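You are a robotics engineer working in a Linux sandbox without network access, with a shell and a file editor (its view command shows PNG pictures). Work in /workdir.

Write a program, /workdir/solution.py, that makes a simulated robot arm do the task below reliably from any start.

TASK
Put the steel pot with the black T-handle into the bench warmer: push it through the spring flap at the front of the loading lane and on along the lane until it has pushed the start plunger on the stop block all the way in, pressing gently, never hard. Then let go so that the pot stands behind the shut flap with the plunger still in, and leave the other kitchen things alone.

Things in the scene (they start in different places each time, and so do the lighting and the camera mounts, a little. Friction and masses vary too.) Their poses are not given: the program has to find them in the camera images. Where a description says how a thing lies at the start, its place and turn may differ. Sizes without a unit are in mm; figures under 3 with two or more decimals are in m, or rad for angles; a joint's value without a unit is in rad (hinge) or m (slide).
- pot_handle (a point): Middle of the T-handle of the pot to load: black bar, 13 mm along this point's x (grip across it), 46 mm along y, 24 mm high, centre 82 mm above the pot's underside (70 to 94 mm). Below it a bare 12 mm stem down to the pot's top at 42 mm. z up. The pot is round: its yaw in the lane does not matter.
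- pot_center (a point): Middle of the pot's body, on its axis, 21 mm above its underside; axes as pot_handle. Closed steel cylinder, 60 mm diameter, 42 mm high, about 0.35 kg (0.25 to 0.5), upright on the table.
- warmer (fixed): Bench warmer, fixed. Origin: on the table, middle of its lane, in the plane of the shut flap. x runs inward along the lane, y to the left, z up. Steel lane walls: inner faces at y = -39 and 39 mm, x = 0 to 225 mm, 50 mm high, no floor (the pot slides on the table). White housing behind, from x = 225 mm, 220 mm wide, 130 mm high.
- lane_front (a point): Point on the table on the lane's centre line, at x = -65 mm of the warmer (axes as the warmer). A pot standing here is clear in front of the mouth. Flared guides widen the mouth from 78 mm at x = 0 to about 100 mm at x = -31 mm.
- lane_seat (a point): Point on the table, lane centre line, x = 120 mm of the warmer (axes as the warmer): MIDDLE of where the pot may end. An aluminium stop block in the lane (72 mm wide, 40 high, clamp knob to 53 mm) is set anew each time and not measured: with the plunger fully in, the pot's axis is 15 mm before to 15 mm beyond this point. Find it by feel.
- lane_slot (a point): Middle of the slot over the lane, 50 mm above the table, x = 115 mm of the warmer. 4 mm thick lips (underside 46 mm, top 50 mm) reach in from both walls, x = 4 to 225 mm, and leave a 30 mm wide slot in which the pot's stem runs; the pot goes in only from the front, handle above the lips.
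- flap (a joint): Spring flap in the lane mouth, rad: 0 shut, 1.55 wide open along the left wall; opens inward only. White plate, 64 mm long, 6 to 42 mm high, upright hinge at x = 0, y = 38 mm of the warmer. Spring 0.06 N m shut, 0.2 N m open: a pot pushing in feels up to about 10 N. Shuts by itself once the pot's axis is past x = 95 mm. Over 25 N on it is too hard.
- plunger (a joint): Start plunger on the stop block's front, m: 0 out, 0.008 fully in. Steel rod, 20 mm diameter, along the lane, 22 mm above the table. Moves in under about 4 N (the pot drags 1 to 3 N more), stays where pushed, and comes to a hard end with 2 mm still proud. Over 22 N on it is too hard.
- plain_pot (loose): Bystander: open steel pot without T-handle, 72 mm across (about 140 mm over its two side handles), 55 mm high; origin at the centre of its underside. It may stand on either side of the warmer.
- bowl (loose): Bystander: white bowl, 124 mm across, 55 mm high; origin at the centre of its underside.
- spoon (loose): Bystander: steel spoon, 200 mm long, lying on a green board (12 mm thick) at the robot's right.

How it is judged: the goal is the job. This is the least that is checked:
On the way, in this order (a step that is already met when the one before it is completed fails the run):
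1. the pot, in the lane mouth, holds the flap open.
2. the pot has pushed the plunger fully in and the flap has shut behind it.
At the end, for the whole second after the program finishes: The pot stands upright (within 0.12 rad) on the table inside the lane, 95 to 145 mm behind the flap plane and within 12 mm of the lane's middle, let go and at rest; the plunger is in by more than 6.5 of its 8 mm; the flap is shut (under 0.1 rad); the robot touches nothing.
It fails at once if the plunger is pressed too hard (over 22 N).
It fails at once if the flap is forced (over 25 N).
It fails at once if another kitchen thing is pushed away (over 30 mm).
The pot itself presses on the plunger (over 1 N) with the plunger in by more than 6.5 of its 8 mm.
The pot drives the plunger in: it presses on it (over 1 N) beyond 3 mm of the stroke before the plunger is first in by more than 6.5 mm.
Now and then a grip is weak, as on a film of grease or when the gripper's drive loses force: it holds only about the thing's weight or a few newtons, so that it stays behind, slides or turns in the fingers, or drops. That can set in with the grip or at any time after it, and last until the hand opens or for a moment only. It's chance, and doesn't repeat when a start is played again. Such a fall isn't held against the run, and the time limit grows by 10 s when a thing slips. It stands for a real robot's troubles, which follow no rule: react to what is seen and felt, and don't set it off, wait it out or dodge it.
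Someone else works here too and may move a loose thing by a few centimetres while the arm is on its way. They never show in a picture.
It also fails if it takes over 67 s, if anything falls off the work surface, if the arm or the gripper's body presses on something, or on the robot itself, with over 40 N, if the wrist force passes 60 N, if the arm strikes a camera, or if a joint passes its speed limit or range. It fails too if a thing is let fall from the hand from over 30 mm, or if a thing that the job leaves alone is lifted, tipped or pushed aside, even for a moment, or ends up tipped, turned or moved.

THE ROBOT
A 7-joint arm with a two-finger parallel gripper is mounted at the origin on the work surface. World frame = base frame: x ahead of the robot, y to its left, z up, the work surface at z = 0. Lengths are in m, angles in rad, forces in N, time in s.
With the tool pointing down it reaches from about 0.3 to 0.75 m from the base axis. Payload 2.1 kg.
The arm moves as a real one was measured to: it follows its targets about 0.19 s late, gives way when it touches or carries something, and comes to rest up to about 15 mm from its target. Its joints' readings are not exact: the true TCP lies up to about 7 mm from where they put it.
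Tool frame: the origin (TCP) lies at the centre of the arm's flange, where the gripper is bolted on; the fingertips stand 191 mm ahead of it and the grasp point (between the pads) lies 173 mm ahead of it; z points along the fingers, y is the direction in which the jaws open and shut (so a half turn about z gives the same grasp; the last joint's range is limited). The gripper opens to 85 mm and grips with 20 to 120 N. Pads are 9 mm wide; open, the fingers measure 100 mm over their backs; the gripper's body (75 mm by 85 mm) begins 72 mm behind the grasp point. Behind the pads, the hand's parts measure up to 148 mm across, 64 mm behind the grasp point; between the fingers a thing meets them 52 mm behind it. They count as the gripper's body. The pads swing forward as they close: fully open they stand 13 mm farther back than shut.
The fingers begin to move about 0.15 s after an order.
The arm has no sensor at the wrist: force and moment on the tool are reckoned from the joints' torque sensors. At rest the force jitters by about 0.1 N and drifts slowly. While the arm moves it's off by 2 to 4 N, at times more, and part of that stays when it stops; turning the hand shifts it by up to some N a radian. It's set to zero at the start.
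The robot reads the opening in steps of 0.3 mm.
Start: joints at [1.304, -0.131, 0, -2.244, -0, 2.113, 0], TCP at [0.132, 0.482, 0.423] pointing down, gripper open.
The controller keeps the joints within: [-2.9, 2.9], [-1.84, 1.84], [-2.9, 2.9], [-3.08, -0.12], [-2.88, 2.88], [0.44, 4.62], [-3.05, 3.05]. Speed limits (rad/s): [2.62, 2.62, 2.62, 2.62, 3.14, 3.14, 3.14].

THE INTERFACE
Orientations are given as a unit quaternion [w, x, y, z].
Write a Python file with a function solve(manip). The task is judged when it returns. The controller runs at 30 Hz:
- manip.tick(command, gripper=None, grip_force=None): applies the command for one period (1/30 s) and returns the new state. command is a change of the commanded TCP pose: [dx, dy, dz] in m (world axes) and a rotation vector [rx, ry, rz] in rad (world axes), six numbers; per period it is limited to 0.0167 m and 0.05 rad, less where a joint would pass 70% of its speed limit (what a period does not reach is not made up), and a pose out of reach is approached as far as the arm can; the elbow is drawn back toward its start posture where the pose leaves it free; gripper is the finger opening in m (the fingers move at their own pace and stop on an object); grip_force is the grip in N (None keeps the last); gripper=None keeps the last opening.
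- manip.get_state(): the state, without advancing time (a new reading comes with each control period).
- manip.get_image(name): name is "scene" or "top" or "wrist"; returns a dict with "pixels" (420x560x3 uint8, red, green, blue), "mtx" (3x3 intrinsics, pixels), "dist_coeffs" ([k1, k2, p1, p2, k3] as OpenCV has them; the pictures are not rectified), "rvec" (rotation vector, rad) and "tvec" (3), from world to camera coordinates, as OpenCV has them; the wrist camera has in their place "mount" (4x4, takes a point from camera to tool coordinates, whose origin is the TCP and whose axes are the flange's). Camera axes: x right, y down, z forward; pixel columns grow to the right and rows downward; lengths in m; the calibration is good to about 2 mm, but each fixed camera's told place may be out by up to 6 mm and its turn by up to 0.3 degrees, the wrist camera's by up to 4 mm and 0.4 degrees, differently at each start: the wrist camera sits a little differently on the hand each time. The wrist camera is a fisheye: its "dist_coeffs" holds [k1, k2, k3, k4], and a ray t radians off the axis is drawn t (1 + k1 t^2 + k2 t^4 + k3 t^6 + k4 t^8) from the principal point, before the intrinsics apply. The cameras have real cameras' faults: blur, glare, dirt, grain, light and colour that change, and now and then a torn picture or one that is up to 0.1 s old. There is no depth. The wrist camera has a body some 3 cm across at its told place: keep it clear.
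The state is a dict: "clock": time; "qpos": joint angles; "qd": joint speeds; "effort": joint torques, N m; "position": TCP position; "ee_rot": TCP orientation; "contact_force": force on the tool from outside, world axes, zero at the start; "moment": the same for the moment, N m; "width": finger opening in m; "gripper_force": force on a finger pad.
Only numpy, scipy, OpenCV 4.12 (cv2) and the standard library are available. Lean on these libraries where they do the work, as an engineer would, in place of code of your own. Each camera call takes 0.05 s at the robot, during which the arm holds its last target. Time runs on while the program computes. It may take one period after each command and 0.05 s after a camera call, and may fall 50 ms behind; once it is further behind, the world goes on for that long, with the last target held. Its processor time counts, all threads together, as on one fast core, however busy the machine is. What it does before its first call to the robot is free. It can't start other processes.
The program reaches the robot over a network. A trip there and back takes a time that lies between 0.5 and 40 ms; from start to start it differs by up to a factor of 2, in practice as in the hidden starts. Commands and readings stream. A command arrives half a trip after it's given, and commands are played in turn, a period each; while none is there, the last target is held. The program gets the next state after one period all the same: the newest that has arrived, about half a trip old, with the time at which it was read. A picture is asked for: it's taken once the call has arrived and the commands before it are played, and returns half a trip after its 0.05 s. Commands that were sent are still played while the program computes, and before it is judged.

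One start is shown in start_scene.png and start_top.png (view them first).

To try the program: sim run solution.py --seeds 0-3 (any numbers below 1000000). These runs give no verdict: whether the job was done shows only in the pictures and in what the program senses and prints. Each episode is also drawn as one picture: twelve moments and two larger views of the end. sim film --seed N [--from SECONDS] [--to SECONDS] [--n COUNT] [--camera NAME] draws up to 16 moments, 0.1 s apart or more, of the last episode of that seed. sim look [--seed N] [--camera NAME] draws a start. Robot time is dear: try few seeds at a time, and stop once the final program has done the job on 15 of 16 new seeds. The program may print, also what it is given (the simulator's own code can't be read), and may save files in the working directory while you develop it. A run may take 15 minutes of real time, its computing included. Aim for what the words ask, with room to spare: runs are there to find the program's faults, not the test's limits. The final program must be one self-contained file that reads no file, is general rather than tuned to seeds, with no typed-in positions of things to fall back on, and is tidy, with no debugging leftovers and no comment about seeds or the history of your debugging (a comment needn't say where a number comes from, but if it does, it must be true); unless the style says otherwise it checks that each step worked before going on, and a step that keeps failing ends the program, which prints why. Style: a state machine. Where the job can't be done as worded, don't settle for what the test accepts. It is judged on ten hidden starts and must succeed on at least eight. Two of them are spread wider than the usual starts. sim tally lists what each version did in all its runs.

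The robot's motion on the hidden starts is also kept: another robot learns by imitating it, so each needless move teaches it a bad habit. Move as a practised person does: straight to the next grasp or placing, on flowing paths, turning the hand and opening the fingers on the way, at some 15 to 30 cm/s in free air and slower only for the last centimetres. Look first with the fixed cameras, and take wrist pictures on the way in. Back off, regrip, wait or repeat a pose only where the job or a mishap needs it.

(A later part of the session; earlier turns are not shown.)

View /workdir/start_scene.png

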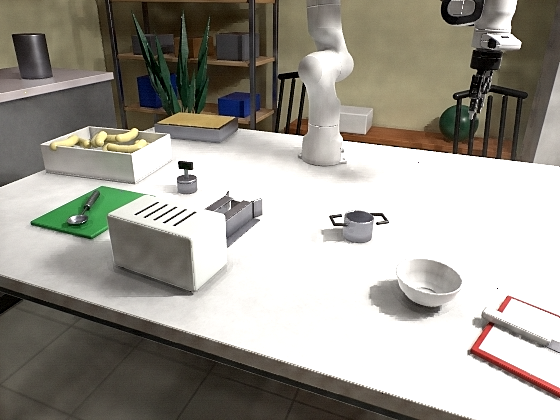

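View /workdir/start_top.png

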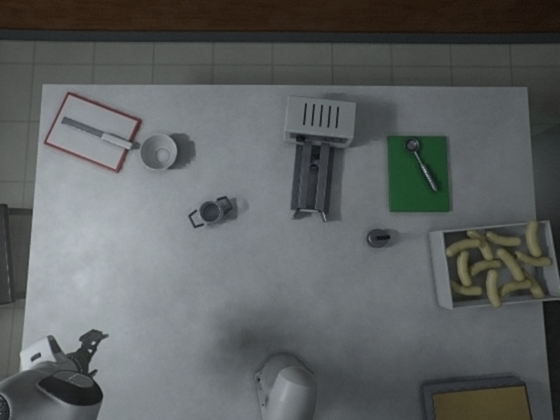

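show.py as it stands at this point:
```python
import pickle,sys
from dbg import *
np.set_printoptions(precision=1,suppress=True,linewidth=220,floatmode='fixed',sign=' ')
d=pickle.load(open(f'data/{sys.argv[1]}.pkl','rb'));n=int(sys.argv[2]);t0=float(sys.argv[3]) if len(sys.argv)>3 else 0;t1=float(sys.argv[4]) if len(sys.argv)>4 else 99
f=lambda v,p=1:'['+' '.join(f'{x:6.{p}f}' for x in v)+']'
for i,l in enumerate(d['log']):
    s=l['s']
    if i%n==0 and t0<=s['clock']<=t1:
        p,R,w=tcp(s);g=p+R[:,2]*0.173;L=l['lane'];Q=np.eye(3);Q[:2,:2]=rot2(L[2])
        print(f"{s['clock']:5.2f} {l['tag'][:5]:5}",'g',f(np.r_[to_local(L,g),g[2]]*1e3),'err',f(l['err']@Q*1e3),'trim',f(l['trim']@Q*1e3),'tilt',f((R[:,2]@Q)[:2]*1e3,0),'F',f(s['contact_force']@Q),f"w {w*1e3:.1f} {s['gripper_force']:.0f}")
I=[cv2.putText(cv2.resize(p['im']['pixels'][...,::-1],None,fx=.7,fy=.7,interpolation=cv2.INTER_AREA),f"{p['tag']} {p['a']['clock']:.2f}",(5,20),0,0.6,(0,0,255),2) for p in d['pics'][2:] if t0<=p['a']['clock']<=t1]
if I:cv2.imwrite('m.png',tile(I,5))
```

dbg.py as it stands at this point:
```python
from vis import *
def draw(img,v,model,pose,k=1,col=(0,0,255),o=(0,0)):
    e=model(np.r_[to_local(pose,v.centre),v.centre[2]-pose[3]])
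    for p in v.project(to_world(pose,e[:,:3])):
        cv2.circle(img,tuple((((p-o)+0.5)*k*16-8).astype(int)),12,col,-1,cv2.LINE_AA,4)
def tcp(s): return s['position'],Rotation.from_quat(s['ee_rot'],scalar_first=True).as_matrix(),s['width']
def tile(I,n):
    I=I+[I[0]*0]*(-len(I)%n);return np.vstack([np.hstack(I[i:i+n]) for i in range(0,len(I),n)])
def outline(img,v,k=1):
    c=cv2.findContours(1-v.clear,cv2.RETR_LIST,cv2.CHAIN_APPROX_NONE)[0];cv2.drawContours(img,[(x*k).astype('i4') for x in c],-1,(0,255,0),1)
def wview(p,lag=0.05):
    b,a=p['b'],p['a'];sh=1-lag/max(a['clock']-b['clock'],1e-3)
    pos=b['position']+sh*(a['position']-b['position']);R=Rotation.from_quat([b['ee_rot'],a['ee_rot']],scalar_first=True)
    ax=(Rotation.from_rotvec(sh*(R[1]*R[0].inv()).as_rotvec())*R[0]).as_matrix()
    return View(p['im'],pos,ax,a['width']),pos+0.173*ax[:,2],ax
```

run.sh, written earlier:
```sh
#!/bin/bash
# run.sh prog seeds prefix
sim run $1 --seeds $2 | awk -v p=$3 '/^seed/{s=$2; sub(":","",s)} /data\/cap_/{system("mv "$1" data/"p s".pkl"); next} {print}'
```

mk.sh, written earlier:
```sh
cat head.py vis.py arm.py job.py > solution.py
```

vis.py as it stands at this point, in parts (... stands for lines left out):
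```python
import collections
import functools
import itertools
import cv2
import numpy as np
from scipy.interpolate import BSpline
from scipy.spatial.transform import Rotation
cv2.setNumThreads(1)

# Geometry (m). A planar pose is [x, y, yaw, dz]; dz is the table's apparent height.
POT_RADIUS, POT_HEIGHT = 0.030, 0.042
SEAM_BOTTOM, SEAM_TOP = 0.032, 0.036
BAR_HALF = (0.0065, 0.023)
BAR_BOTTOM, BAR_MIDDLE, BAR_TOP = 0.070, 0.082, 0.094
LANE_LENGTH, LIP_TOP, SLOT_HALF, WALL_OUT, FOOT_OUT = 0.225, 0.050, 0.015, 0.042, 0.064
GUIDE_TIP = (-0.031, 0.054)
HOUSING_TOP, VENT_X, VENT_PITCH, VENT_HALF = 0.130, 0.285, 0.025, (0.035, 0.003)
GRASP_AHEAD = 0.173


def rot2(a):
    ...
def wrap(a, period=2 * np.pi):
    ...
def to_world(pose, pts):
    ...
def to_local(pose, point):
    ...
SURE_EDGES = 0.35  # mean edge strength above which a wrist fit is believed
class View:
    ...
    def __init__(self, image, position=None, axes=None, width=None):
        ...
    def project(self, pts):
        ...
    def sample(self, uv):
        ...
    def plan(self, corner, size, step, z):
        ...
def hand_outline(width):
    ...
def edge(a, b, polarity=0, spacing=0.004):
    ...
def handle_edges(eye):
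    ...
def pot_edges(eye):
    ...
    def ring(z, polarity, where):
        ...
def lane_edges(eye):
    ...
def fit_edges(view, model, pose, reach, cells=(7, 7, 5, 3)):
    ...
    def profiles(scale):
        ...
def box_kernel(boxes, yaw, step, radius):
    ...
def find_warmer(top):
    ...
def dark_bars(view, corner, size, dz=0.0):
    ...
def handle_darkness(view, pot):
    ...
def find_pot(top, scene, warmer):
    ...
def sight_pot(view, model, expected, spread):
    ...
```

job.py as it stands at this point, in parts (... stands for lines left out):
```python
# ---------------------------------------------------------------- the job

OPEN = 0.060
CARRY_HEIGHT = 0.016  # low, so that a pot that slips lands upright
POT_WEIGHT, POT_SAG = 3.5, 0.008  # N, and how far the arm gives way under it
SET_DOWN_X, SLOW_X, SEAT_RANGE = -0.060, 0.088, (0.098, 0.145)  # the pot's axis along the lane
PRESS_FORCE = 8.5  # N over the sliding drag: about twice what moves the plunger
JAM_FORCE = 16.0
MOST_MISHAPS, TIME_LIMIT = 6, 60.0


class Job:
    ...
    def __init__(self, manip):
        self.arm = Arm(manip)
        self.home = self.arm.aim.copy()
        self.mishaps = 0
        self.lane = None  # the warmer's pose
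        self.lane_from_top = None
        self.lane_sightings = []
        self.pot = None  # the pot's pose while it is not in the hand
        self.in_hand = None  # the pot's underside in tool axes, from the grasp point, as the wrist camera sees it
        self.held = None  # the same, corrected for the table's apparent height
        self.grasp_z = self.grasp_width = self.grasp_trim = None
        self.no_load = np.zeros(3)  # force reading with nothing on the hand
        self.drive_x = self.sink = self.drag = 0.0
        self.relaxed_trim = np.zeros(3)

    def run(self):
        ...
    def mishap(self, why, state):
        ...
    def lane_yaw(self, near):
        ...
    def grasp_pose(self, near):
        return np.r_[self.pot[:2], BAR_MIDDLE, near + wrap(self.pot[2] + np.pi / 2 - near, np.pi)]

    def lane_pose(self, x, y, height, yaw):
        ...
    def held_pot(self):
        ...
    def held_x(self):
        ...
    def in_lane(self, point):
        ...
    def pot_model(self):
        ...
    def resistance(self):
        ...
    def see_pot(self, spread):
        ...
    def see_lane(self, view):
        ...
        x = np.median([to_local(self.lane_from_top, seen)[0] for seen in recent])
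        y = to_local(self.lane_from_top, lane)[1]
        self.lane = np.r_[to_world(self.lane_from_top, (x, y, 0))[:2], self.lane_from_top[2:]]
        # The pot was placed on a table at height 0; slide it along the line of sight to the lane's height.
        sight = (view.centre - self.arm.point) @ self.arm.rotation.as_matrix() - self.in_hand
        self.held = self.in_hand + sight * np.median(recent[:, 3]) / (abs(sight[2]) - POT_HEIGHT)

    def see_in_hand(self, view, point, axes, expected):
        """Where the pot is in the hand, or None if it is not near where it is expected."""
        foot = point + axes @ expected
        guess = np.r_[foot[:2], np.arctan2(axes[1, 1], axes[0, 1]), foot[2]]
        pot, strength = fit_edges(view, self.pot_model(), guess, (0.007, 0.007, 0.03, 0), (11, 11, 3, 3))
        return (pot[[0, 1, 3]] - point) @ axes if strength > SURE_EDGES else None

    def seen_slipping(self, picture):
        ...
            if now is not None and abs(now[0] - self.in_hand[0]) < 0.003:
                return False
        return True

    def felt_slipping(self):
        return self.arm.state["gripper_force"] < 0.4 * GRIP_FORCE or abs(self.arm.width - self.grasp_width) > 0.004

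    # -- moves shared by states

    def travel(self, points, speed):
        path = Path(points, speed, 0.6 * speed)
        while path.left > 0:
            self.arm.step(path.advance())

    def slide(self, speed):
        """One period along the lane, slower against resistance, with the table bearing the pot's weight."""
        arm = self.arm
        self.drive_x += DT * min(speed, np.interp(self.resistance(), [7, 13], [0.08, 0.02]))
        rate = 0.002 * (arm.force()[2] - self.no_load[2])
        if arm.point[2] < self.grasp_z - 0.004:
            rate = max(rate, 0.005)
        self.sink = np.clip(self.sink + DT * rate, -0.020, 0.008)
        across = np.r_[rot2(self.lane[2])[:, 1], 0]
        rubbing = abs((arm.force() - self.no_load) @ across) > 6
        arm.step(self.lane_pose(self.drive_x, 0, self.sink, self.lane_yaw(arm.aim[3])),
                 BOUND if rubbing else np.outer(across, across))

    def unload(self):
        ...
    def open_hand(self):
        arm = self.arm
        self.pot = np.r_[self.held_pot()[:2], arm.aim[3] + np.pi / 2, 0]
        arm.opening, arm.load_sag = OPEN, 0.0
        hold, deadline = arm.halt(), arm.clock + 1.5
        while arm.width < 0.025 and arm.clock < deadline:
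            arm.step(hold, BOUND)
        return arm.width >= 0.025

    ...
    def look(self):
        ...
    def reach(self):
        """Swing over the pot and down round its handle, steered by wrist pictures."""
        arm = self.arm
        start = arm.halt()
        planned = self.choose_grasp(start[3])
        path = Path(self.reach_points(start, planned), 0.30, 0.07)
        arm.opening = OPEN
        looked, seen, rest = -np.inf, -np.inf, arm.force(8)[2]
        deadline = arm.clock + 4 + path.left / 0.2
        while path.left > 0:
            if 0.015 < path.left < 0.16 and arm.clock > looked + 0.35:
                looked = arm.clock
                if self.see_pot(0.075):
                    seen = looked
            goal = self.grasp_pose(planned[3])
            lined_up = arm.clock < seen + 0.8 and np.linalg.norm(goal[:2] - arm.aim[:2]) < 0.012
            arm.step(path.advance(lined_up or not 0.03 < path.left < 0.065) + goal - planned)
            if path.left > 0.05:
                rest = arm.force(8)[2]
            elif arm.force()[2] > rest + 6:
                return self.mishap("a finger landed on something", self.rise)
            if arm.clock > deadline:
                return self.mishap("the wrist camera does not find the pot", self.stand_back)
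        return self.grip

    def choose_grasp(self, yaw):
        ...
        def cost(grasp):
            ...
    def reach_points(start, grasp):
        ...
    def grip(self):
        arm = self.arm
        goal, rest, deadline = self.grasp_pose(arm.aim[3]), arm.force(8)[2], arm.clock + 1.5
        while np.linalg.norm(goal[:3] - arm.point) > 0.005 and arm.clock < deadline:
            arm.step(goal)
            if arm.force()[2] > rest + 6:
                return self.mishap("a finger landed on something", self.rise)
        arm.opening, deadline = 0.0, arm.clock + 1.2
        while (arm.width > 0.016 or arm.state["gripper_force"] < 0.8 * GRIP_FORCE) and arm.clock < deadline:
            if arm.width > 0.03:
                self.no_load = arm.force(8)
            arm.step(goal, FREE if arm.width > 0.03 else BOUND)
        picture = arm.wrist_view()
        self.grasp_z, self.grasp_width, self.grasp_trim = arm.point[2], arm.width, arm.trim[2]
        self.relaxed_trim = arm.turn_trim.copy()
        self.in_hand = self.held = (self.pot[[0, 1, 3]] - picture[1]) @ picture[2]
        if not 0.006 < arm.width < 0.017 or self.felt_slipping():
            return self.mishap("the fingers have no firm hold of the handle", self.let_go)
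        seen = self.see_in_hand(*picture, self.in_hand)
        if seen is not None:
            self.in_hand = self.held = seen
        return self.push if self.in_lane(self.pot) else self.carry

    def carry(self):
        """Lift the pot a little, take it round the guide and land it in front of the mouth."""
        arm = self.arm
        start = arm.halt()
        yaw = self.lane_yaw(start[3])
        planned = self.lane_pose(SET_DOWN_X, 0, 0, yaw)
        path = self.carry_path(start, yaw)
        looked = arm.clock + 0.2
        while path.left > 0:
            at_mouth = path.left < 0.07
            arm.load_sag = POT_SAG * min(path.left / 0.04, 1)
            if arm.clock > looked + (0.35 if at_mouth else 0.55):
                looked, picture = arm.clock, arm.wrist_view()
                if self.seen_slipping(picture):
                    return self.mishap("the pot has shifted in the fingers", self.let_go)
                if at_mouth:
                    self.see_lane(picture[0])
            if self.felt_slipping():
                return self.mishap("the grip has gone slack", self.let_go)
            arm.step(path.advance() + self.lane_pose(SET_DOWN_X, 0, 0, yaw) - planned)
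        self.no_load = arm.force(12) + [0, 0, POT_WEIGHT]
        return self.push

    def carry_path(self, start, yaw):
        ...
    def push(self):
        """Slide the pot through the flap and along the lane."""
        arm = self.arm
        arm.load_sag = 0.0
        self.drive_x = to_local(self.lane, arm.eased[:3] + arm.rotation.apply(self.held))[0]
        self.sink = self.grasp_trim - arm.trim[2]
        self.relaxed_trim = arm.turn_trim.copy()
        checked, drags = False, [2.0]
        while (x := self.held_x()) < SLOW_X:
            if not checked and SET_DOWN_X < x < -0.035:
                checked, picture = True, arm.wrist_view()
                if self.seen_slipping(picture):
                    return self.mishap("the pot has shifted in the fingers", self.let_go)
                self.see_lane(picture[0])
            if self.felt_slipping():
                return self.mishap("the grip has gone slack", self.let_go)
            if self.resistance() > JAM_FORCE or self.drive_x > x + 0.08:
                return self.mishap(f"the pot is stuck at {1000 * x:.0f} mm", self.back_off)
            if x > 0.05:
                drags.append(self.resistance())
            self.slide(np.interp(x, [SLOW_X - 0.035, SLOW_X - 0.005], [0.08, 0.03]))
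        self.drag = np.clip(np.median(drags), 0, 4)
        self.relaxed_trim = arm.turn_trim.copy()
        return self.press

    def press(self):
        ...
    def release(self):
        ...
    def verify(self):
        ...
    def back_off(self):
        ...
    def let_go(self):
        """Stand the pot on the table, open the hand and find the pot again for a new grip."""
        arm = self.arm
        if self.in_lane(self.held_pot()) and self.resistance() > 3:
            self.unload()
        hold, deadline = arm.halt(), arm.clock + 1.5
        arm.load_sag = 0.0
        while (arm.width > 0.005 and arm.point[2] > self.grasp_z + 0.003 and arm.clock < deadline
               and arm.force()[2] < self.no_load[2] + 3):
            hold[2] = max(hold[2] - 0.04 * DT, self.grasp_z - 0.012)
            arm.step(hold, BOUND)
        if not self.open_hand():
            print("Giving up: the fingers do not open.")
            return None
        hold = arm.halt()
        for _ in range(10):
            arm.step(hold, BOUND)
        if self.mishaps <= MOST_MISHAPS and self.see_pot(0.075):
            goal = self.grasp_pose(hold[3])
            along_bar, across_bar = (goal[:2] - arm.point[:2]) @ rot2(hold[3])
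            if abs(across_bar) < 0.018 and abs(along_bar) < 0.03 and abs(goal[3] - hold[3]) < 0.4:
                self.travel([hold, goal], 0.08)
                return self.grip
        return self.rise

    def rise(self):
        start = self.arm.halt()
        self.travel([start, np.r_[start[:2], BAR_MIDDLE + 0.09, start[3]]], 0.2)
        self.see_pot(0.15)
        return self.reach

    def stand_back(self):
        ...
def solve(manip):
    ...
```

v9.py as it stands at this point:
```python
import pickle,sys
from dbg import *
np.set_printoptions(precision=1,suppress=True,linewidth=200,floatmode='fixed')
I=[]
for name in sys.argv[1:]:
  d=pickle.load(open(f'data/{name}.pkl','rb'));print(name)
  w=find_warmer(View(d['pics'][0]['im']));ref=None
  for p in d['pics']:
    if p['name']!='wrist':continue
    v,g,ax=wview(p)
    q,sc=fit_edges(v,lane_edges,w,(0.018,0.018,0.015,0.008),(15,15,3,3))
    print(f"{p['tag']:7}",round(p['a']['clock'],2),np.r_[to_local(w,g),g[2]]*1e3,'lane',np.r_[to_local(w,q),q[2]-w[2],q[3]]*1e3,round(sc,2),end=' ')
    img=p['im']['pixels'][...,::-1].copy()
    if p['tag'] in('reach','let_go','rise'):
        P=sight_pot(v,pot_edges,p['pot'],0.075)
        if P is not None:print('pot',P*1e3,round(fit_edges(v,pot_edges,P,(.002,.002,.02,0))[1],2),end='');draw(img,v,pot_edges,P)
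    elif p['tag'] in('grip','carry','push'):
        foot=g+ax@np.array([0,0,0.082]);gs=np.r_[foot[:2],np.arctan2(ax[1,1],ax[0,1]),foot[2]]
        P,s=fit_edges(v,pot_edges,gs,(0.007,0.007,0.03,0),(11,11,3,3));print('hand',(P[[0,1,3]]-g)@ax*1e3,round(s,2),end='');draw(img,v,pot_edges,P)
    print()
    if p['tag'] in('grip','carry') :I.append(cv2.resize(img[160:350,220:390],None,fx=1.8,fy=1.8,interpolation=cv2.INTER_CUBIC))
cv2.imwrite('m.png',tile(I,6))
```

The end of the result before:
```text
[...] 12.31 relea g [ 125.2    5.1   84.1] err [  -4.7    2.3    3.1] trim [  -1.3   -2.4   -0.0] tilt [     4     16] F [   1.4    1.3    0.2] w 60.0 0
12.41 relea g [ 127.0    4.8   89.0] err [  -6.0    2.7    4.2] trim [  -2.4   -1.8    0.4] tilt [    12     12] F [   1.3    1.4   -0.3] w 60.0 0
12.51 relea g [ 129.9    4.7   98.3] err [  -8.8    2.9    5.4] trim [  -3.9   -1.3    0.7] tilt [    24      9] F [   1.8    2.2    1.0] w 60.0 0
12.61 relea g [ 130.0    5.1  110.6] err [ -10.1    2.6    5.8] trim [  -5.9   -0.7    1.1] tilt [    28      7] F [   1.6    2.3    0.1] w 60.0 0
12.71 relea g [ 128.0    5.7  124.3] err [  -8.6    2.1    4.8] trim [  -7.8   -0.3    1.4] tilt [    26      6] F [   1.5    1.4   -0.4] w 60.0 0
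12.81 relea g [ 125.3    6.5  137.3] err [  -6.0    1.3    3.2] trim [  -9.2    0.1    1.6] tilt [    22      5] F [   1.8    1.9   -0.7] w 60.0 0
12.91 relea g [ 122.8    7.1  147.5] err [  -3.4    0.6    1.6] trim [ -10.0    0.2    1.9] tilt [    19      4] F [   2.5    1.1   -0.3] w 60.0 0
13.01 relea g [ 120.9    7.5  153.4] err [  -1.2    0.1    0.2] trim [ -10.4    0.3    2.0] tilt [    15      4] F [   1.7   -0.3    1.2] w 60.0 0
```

```bash
cd /workdir; python3 show.py r2 2 5.3 8.8; python3 - <<'E'
import pickle
from dbg import *
d=pickle.load(open('data/r2.pkl','rb'))
cv2.imwrite('m.png',tile([cv2.resize(p['im']['pixels'][140:380,190:420,::-1],None,fx=2,fy=2) for p in d['pics'] if 5.5<p['a']['clock']<9.5],4))
E
```

View /workdir/m.png

```text
 5.32 grip  g [ 106.0 -199.3   81.0] err [  -2.8   -2.4    1.5] trim [  -0.1    0.2   -1.4] tilt [     2     17] F [  -2.4   -1.0    0.2] w 60.0 0
 5.38 grip  g [ 105.9 -199.5   80.3] err [  -2.7   -2.4    1.9] trim [  -0.5   -0.1   -1.2] tilt [     2     17] F [  -3.0   -1.1    0.3] w 56.4 0
 5.45 grip  g [ 106.0 -199.8   80.0] err [  -2.7   -2.2    2.1] trim [  -0.8   -0.4   -0.9] tilt [     2     15] F [  -2.9   -0.8    0.6] w 46.7 0
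 5.52 grip  g [ 106.1 -200.2   79.7] err [  -2.8   -1.8    2.2] trim [  -1.2   -0.7   -0.6] tilt [     2     13] F [  -3.0   -0.9    0.8] w 36.7 0
 5.58 grip  g [ 106.1 -200.6   79.6] err [  -2.9   -1.4    2.4] trim [  -1.6   -0.9   -0.3] tilt [     2     11] F [  -3.2   -0.7    0.7] w 26.7 0
 5.65 grip  g [ 106.0 -201.2   79.4] err [  -2.9   -1.0    2.6] trim [  -1.6   -0.9   -0.3] tilt [     1      8] F [  -3.2   -1.4    1.4] w 16.7 1
 5.72 grip  g [ 106.2 -201.8   79.8] err [  -2.7   -0.1    2.7] trim [  -1.6   -0.9   -0.3] tilt [     2      6] F [  -1.7   -1.4   -1.5] w 10.3 98
 5.85 carry g [ 106.2 -201.8   79.7] err [  -2.9   -0.0    2.3] trim [  -1.9   -0.9   -0.0] tilt [     1      4] F [  -2.4   -1.6    2.2] w 10.3 98
 5.92 carry g [ 106.2 -201.8   79.8] err [  -3.0    0.0    2.3] trim [  -2.3   -0.9    0.3] tilt [     1      3] F [  -2.2   -1.4    0.9] w 10.3 98
 5.98 carry g [ 106.2 -201.8   79.8] err [  -3.0    0.0    2.2] trim [  -2.7   -0.9    0.6] tilt [     1      2] F [  -2.0   -1.4   -0.9] w 10.3 98
 6.05 carry g [ 106.1 -201.7   80.0] err [  -3.0   -0.0    2.2] trim [  -3.1   -0.9    0.9] tilt [     0      1] F [  -2.2   -1.1   -2.5] w 10.3 98
 6.12 carry g [ 105.4 -201.7   80.3] err [  -2.7   -0.0    2.9] trim [  -3.5   -0.9    1.2] tilt [    -1      0] F [  -1.8   -0.8   -3.1] w 10.6 82
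 6.18 carry g [ 103.7 -201.4   81.3] err [  -2.4    0.1    4.4] trim [  -3.7   -0.9    1.5] tilt [    -2     -1] F [  -1.2   -0.6   -4.1] w 10.8 76
 6.25 carry g [ 100.5 -200.5   83.1] err [  -2.4    0.5    5.7] trim [  -3.7   -1.0    2.1] tilt [    -4     -1] F [   0.4   -1.6   -4.3] w 10.8 75
 6.32 carry g [  95.6 -199.1   85.6] err [  -3.0    1.1    6.3] trim [  -3.7   -1.0    2.8] tilt [    -6      0] F [   0.7   -1.8   -4.1] w 10.8 72
 6.38 carry g [  88.8 -197.4   88.2] err [  -4.4    2.2    6.1] trim [  -3.7   -0.9    3.5] tilt [    -5      1] F [  -1.0   -1.5   -3.9] w 10.8 70
 6.45 carry g [  80.0 -194.7   90.5] err [  -6.5    3.7    5.3] trim [  -3.7   -0.8    4.2] tilt [    -5      2] F [  -2.3   -1.8   -3.7] w 10.8 67
 6.52 carry g [  69.1 -190.6   92.2] err [  -8.9    4.8    4.2] trim [  -3.8   -0.6    4.8] tilt [    -4      2] F [  -1.5   -2.3   -3.7] w 10.8 65
 6.72 let_g g [  27.8 -172.2   94.7] err [ -12.9    3.9    1.7] trim [  -3.8   -0.4    5.0] tilt [    -9      3] F [  -2.8    0.6   -5.6] w 10.6 70
 6.78 let_g g [  16.5 -166.4   95.6] err [ -15.2    3.6    0.9] trim [  -3.8   -0.4    5.0] tilt [   -12      5] F [  -2.8   -0.4   -4.0] w 10.3 74
 6.85 let_g g [   9.2 -162.9   96.5] err [  -8.2   -0.2   -0.2] trim [  -3.8   -0.4    5.0] tilt [   -12      7] F [  -2.8    0.6   -3.1] w 10.3 74
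 6.92 let_g g [   5.3 -161.7   96.6] err [  -2.7   -2.5   -0.8] trim [  -3.8   -0.4    5.0] tilt [    -9      8] F [  -3.0    0.2   -3.6] w 10.3 74
 6.98 let_g g [   3.4 -161.6   95.3] err [   0.1   -2.9   -0.8] trim [  -3.8   -0.4    5.0] tilt [    -6      7] F [  -2.6   -0.8   -2.5] w 10.3 74
 7.05 let_g g [   2.4 -161.8   93.1] err [   1.3   -2.8   -0.3] trim [  -3.8   -0.4    5.0] tilt [    -3      6] F [  -2.4   -1.0   -3.2] w 10.3 74
 7.12 let_g g [   1.2 -162.0   90.9] err [   2.4   -2.6   -0.2] trim [  -3.8   -0.4    5.0] tilt [    -1      4] F [  -2.7   -0.7   -3.4] w 10.3 74
 7.18 let_g g [   0.1 -162.2   88.7] err [   3.6   -2.4   -0.3] trim [  -3.8   -0.4    5.0] tilt [     0      3] F [  -3.5   -0.5   -2.4] w 10.3 74
 7.25 let_g g [   0.4 -162.9   87.5] err [   4.3   -2.1   -0.8] trim [  -3.8   -0.4    5.0] tilt [     4      0] F [  -4.0   -1.5    0.6] w 10.3 74
 7.32 let_g g [   1.0 -163.6   87.3] err [   3.5   -1.2   -3.1] trim [  -3.8   -0.4    5.0] tilt [     7     -2] F [  -3.8   -1.7    0.9] w 10.3 74
 7.38 let_g g [   1.5 -164.3   87.0] err [   3.0   -0.6   -5.5] trim [  -3.8   -0.4    5.0] tilt [    10     -3] F [  -2.9   -0.6    1.3] w 10.3 74
 7.45 let_g g [   2.2 -164.9   86.4] err [   2.4    0.0   -7.7] trim [  -3.8   -0.4    5.0] tilt [    12     -4] F [  -2.6   -1.0    1.6] w 10.3 74
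 7.52 let_g g [   2.9 -165.3   85.5] err [   1.7    0.6   -9.6] trim [  -3.8   -0.4    5.0] tilt [    15     -4] F [  -4.0    0.0    8.8] w 10.3 75
 7.58 let_g g [   3.0 -165.3   85.3] err [   1.2    0.7  -11.7] trim [  -3.8   -0.4    5.0] tilt [    15     -4] F [  -5.0   -1.2    8.5] w 10.3 75
 7.65 let_g g [   2.9 -165.3   85.3] err [   1.2    0.7  -14.2] trim [  -3.8   -0.4    5.0] tilt [    15     -4] F [  -5.1   -1.2    8.9] w 10.3 75
 7.72 let_g g [   2.9 -165.3   85.3] err [   1.3    0.7  -15.9] trim [  -3.8   -0.4    5.0] tilt [    15     -4] F [  -4.9   -1.3    9.6] w 10.3 76
 7.78 let_g g [   2.5 -164.8   84.1] err [   1.3    0.6  -16.5] trim [  -3.8   -0.4    5.0] tilt [    13     -2] F [  -3.5   -0.3    0.1] w 18.9 0
 7.85 let_g g [   1.5 -163.7   81.3] err [   2.1   -0.3  -14.4] trim [  -3.8   -0.4    5.0] tilt [     9     -1] F [  -2.7   -0.5   -0.1] w 28.9 0
 7.92 let_g g [   0.4 -162.6   78.3] err [   3.3   -1.4  -11.4] trim [  -3.8   -0.4    5.0] tilt [     3      1] F [  -1.4   -1.1   -0.5] w 38.6 0
 7.98 let_g g [  -0.6 -161.9   76.0] err [   4.4   -2.3   -8.7] trim [  -3.8   -0.4    5.0] tilt [    -1      1] F [  -1.7   -1.6    0.5] w 48.6 0
 8.05 let_g g [  -1.2 -161.5   74.5] err [   5.2   -2.9   -6.7] trim [  -3.8   -0.4    5.0] tilt [    -3      2] F [  -1.3   -0.1    0.4] w 58.7 0
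 8.12 let_g g [  -1.5 -161.3   73.9] err [   5.6   -3.2   -5.7] trim [  -3.8   -0.4    5.0] tilt [    -5      2] F [  -1.8   -0.2    0.9] w 60.0 0
 8.18 let_g g [  -1.6 -161.4   73.8] err [   5.7   -3.2   -5.4] trim [  -3.8   -0.4    5.0] tilt [    -5      2] F [  -1.9   -0.4    1.1] w 60.0 0
 8.32 let_g g [  -1.7 -161.7   73.7] err [   5.8   -2.9   -5.3] trim [  -3.1   -0.8    4.3] tilt [    -5      1] F [  -2.0   -0.4    0.6] w 60.0 0
 8.38 let_g g [  -1.7 -161.8   73.6] err [   5.8   -2.8   -5.3] trim [  -2.3   -1.2    3.6] tilt [    -5      1] F [  -2.1   -0.4    0.8] w 60.0 0
 8.45 let_g g [  -1.6 -161.9   73.6] err [   5.8   -2.6   -5.3] trim [  -1.5   -1.6    2.9] tilt [    -5      1] F [  -1.4   -0.3    0.5] w 60.0 0
 8.52 let_g g [  -1.4 -162.1   73.7] err [   5.7   -2.5   -5.2] trim [  -0.7   -1.9    2.2] tilt [    -4      1] F [  -1.6   -0.6    0.4] w 60.0 0
 8.58 let_g g [  -1.0 -162.4   74.0] err [   5.4   -2.3   -4.5] trim [  -0.0   -2.2    1.7] tilt [    -4      1] F [  -2.2   -0.8   -0.5] w 60.0 0
 8.65 grip  g [  -0.2 -162.8   74.6] err [   4.7   -2.0   -3.2] trim [   0.6   -2.5    1.3] tilt [    -2      0] F [  -1.7   -1.4    0.3] w 60.0 0
 8.72 grip  g [   1.2 -163.4   75.6] err [   3.5   -1.5   -1.5] trim [   1.1   -2.7    1.1] tilt [     1     -1] F [  -2.4   -1.3   -0.9] w 60.0 0
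 8.78 grip  g [   2.6 -164.0   76.8] err [   1.9   -1.0    0.3] trim [   1.4   -2.9    1.1] tilt [     3     -2] F [  -1.4   -1.4   -1.2] w 60.0 0
```

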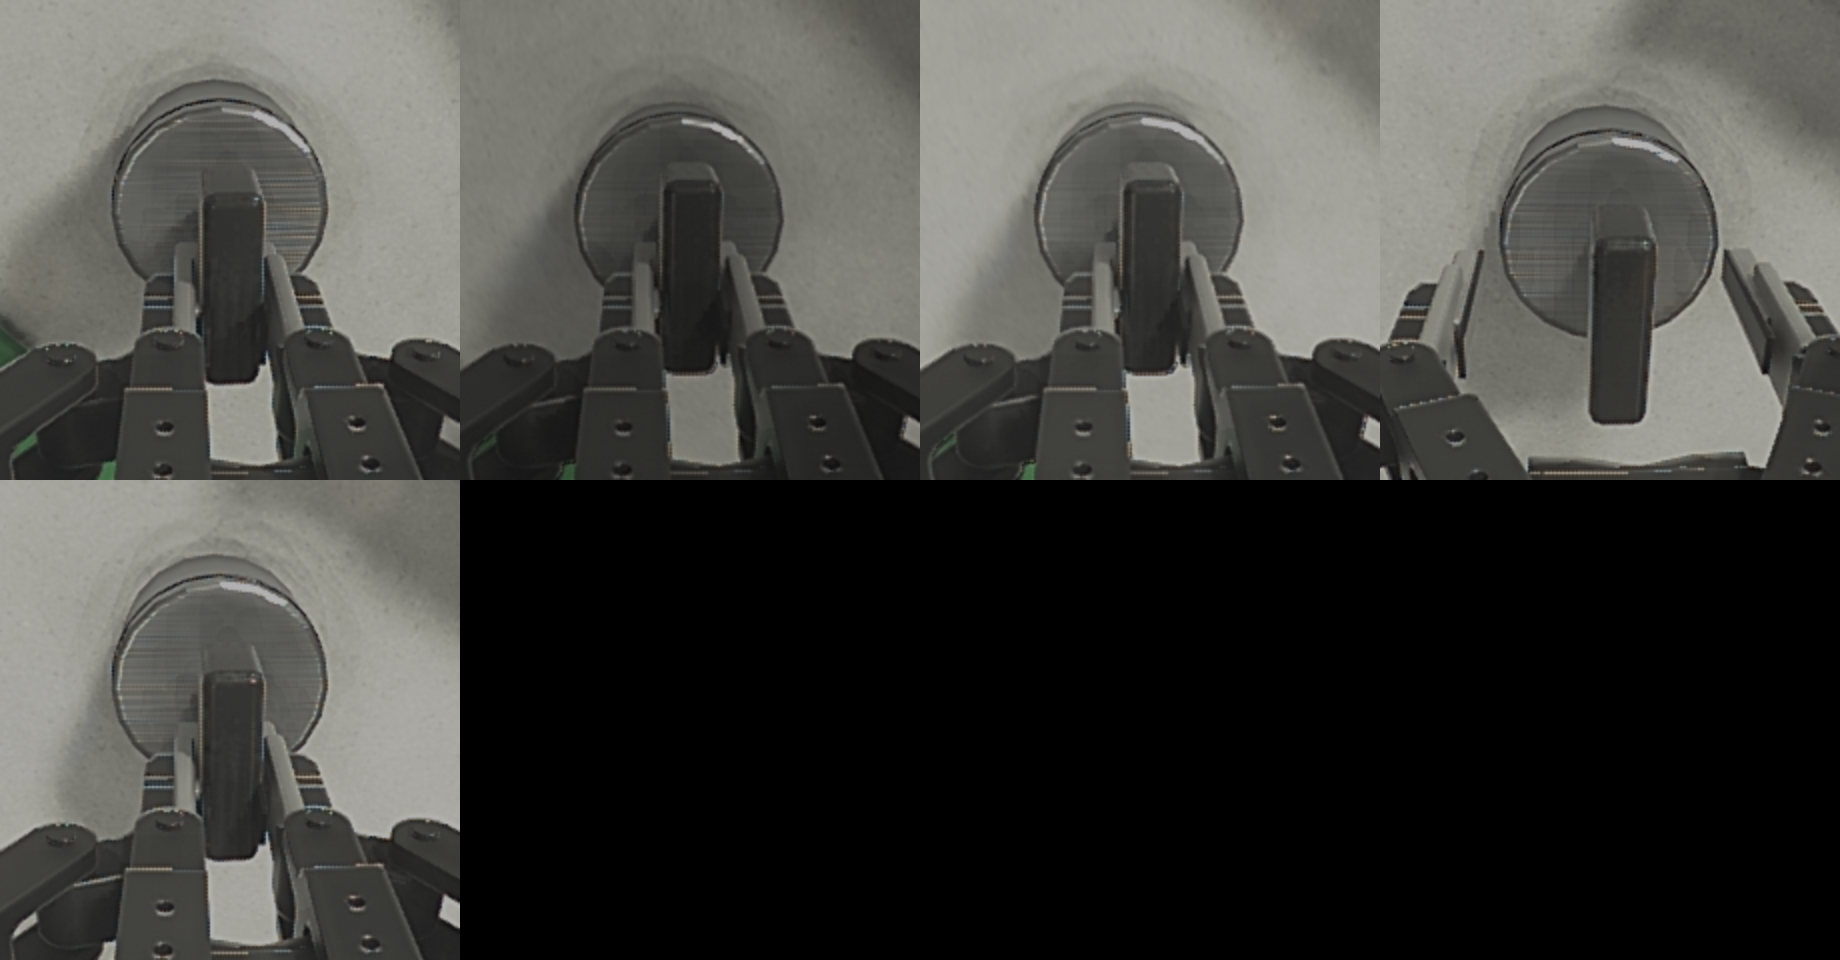

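```bash
cd /workdir; python3 - <<'E'
s=open('vis.py').read()
s=s.replace("0.015, 0.042, 0.064","0.015, 0.043, 0.065")
open('vis.py','w').write(s)
s=open('job.py').read()
def R(a,b,n=1):
    global s
    assert s.count(a)>=1,a
    s=s.replace(a,b)
R("OPEN = 0.060\n","OPEN = 0.060\nGRASP_HEIGHT = BAR_MIDDLE + 0.003  # a little high, for the fingertips to clear the lips\n")
R("np.r_[self.pot[:2], BAR_MIDDLE, near","np.r_[self.pot[:2], GRASP_HEIGHT, near")
R("BAR_MIDDLE + 0.09","GRASP_HEIGHT + 0.09")
R("        self.grasp_z = self.grasp_width","        self.in_hand_strength = 0.0\n        self.grasp_z = self.grasp_width")
a=s.index("    def see_in_hand");b=s.index("    # -- moves shared")
s=s[:a]+'''    def see_in_hand(self, view, point, axes):
        """Where the pot is in the hand, and the strength of that fit."""
        foot = point + axes @ self.in_hand
        guess = np.r_[foot[:2], np.arctan2(axes[1, 1], axes[0, 1]), foot[2]]
        pot, strength = fit_edges(view, self.pot_model(), guess, (0.007, 0.007, 0.03, 0), (11, 11, 3, 3))
        return (pot[[0, 1, 3]] - point) @ axes, strength

    def seen_slipping(self, picture):
        """Whether the pot has shifted in the fingers since the grip; a second picture has to agree."""
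        def shifted(picture):
            now, strength = self.see_in_hand(*picture)
            return abs(now[0] - self.in_hand[0]) > 0.0022 or strength < 0.6 * self.in_hand_strength

        return self.in_hand_strength > SURE_EDGES and shifted(picture) and shifted(self.arm.wrist_view())

    def felt_slipping(self, firm):
        """Whether the pads' force has fallen under the share firm of the grip, or the fingers have moved."""
        force = max(state["gripper_force"] for state in list(self.arm.states)[-3:])
        return force < firm * GRIP_FORCE or abs(self.arm.width - self.grasp_width) > 0.004

'''+s[b:]
R('''        across = np.r_[rot2(self.lane[2])[:, 1], 0]
        rubbing = abs((arm.force() - self.no_load) @ across) > 6
        arm.step(self.lane_pose(self.drive_x, 0, self.sink, self.lane_yaw(arm.aim[3])),
                 BOUND if rubbing else np.outer(across, across))
''','''        across = np.r_[rot2(self.lane[2])[:, 1], 0]
        guided = self.held_x() > -0.015  # from here on the flap and the walls steer the pot
        arm.step(self.lane_pose(self.drive_x, 0, self.sink, self.lane_yaw(arm.aim[3])),
                 BOUND if guided else np.outer(across, across))
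''')
R('''        goal, rest, deadline = self.grasp_pose(arm.aim[3]), arm.force(8)[2], arm.clock + 1.5
''','''        self.see_pot(0.04)
        goal, rest, deadline = self.grasp_pose(arm.aim[3]), arm.force(8)[2], arm.clock + 1.5
''')
R('''or self.felt_slipping():
            return self.mishap("the fingers have''','''or self.felt_slipping(0.4):
            return self.mishap("the fingers have''')
R('''        seen = self.see_in_hand(*picture, self.in_hand)
        if seen is not None:
''','''        seen, self.in_hand_strength = self.see_in_hand(*picture)
        if self.in_hand_strength > SURE_EDGES:
''')
R('''            if self.felt_slipping():
                return self.mishap("the grip has gone slack", self.let_go)
            arm.step(path''','''            if self.felt_slipping(0.85):
                return self.mishap("the handle slides between the pads", self.let_go)
            arm.step(path''')
R("self.felt_slipping():","self.felt_slipping(0.4):")
R('''        while (arm.width > 0.005 and arm.point[2] > self.grasp_z + 0.003 and arm.clock < deadline
               and arm.force()[2] < self.no_load[2] + 3):
            hold[2] = max(hold[2] - 0.04 * DT, self.grasp_z - 0.012)
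''','''        lowest = self.grasp_z + self.grasp_trim - arm.trim[2] - 0.002
        while (arm.width > 0.005 and arm.point[2] > self.grasp_z + 0.005 and arm.clock < deadline
               and arm.force()[2] < self.no_load[2] + 2):
            hold[2] = max(hold[2] - 0.04 * DT, lowest)
''')
R("hold, deadline = arm.halt(), arm.clock + 1.5\n        arm.load_sag = 0.0","hold, deadline = arm.halt(), arm.clock + 1.0\n        arm.load_sag = 0.0")
R("0.015 < path.left < 0.16","0.02 < path.left < 0.16")
open('job.py','w').write(s)
E
sh mk.sh
cat > summ.py <<'E'
import pickle,sys
from dbg import *
I=[]
for name in sys.argv[1:]:
    d=pickle.load(open(f'data/{name}.pkl','rb'));L=d['log'];lane=L[-1]['lane'];Q=np.eye(3);Q[:2,:2]=rot2(lane[2])
    tag=np.array([l['tag'] for l in L]);F=np.array([l['s']['contact_force'] for l in L])@Q
    F=cv2.blur(F,(1,3));G=np.array([tcp(l['s'])[0]+0.173*tcp(l['s'])[1][:,2] for l in L]);X=np.array([to_local(lane,g) for g in G])*1e3
    gf=np.array([l['s']['gripper_force'] for l in L]);c=tag=='carry';p=tag=='push';r=tag=='press'
    if not r.any():print(name,'no press');continue
    i=np.where(r)[0]
    sig=' '.join(f"{X[k,0]-X[i[-1],0]:.0f}:{-F[k,0]:.0f}" for k in i[-45::4])
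    print(f"{name} gripmin {gf[c].min():.0f}/{gf[p|r].min():.0f} lift {1e3*(G[c,2].max()-G[c,2][0]):.0f} pushF {-F[p,0].min():.1f} Fy {F[p,1].min():.1f},{F[p,1].max():.1f} Fz {F[p,2].min():.1f},{F[p,2].max():.1f} y {X[p|r,1].min():.0f},{X[p|r,1].max():.0f} peak {-F[:,0].min():.1f} | {sig}")
    pic=d['pics'][-1]
    if pic['name']=='wrist':
        v,g,ax=wview(pic);w,_=fit_edges(v,lane_edges,lane,(0.012,0.012,0.015,0.008),(11,11,3,3))
        x,y=np.meshgrid(np.arange(-40,215,.4)/1e3,np.arange(50,-50,-.4)/1e3)
        im=cv2.remap(pic['im']['pixels'][...,::-1].copy(),v.project(to_world(w,np.dstack([x,y,0*x+0.042]))),None,cv2.INTER_CUBIC)
        I.append(cv2.putText(cv2.convertScaleAbs(im,alpha=130/im.mean()),name,(5,20),0,.7,(0,0,255),2))
cv2.imwrite('m.png',tile(I,3))
E
./run.sh dev.py 4-9 r | grep -v drawn; python3 summ.py r{4..9}
```

View /workdir/m.png

```text
seed 4: ran (14.36 s, 0.23 s of it while the program computed)
  peaks (forces smoothed over 0.04 s; joint_speed as a share of its limit): {'wrist_N': 11.09, 'joint_speed': 0.24}
  printed:
      0.0 s  look
      0.1 s  reach
      3.6 s  grip
      4.4 s  carry
      7.2 s  push
      9.5 s  press
             hard stop at 124 mm, 8.6 N over the drag
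     11.2 s  release
     13.0 s  verify
    Done: the pot stands 122 mm behind the flap, -2 mm off the middle.
seed 5: ran (14.22 s, 0.29 s of it while the program computed)
  peaks (forces smoothed over 0.04 s; joint_speed as a share of its limit): {'wrist_N': 12.48, 'joint_speed': 0.24}
  printed:
      0.0 s  look
      0.1 s  reach
      4.3 s  grip
      5.1 s  carry
      7.4 s  push
      9.7 s  press
             hard stop at 109 mm, 8.8 N over the drag
     11.0 s  release
     12.8 s  verify
    Done: the pot stands 106 mm behind the flap, -3 mm off the middle.
seed 6: ran (15.95 s, 0.25 s of it while the program computed)
  peaks (forces smoothed over 0.04 s; joint_speed as a share of its limit): {'wrist_N': 12.19, 'joint_speed': 0.28}
  printed:
      0.0 s  look
      0.1 s  reach
      5.0 s  grip
      5.8 s  carry
      8.4 s  push
     10.7 s  press
             hard stop at 133 mm, 8.5 N over the drag
     12.8 s  release
     14.6 s  verify
    Done: the pot stands 132 mm behind the flap, +3 mm off the middle.
seed 7: ran (13.94 s, 0.29 s of it while the program computed)
  peaks (forces smoothed over 0.04 s; joint_speed as a share of its limit): {'wrist_N': 12.32, 'joint_speed': 0.4}
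  printed:
      0.0 s  look
      0.1 s  reach
      3.5 s  grip
      4.3 s  carry
      6.9 s  push
      9.2 s  press
             hard stop at 115 mm, 8.7 N over the drag
     10.7 s  release
     12.5 s  verify
    Done: the pot stands 113 mm behind the flap, +1 mm off the middle.
seed 8: ran (17.74 s, 0.22 s of it while the program computed)
  peaks (forces smoothed over 0.04 s; joint_speed as a share of its limit): {'wrist_N': 12.71, 'joint_speed': 0.23}; upsets: ['pot was moved 16 mm at 3.8 s']
  printed:
      0.0 s  look
      0.1 s  reach
      4.9 s  grip
      5.7 s  carry
             the handle slides between the pads
      6.0 s  let_go
      6.9 s  grip
      7.6 s  carry
     10.3 s  push
     12.5 s  press
             hard stop at 131 mm, 8.9 N over the drag
     14.6 s  release
     16.4 s  verify
    Done: the pot stands 131 mm behind the flap, -6 mm off the middle.
seed 9: ran (14.94 s, 0.22 s of it while the program computed)
  peaks (forces smoothed over 0.04 s; joint_speed as a share of its limit): {'wrist_N': 11.67, 'joint_speed': 0.37}; upsets: ['pot was moved 22 mm at 3.5 s']
  printed:
      0.0 s  look
      0.1 s  reach
      4.8 s  grip
      5.6 s  carry
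      7.6 s  push
      9.9 s  press
             hard stop at 127 mm, 8.7 N over the drag
     11.8 s  release
     13.6 s  verify
    Done: the pot stands 125 mm behind the flap, -4 mm off the middle.
6 run
r4 gripmin 99/99 lift 18 pushF 5.4 Fy -3.2,2.1 Fz -4.7,3.2 y -5,6 peak 10.7 | -25:-1 -20:-1 -16:-0 -12:0 -10:3 -9:4 -8:5 -6:5 -4:6 -1:7 -0:8 0:10
r5 gripmin 99/99 lift 18 pushF 7.0 Fy -5.1,-0.0 Fz -3.4,4.9 y -10,5 peak 11.0 | -22:-1 -14:0 -10:2 -10:3 -9:4 -6:5 -3:5 -1:7 -1:9 -0:10
r6 gripmin 99/99 lift 18 pushF 7.7 Fy -4.4,1.2 Fz -2.4,4.7 y -2,8 peak 12.9 | -21:2 -17:2 -13:2 -10:4 -10:6 -9:7 -7:8 -4:8 -1:9 -1:10 -0:11 0:12
r7 gripmin 99/99 lift 17 pushF 7.7 Fy -3.8,0.8 Fz -2.7,3.5 y -4,8 peak 12.1 | -28:1 -21:2 -15:2 -11:3 -10:5 -9:5 -8:6 -6:7 -2:6 -1:9 -0:10 0:11
r8 gripmin 6/99 lift 21 pushF 4.4 Fy -3.5,1.2 Fz -3.2,1.9 y -6,1 peak 9.3 | -22:-1 -18:-1 -14:-1 -11:1 -10:2 -9:4 -8:4 -5:4 -1:5 -1:7 -0:7 0:9
r9 gripmin 98/98 lift 19 pushF 10.0 Fy -3.0,1.4 Fz -5.5,1.2 y -7,-1 peak 16.6 | -24:5 -20:6 -16:6 -12:7 -10:8 -9:9 -8:10 -6:11 -3:10 -1:12 -1:14 0:16
```

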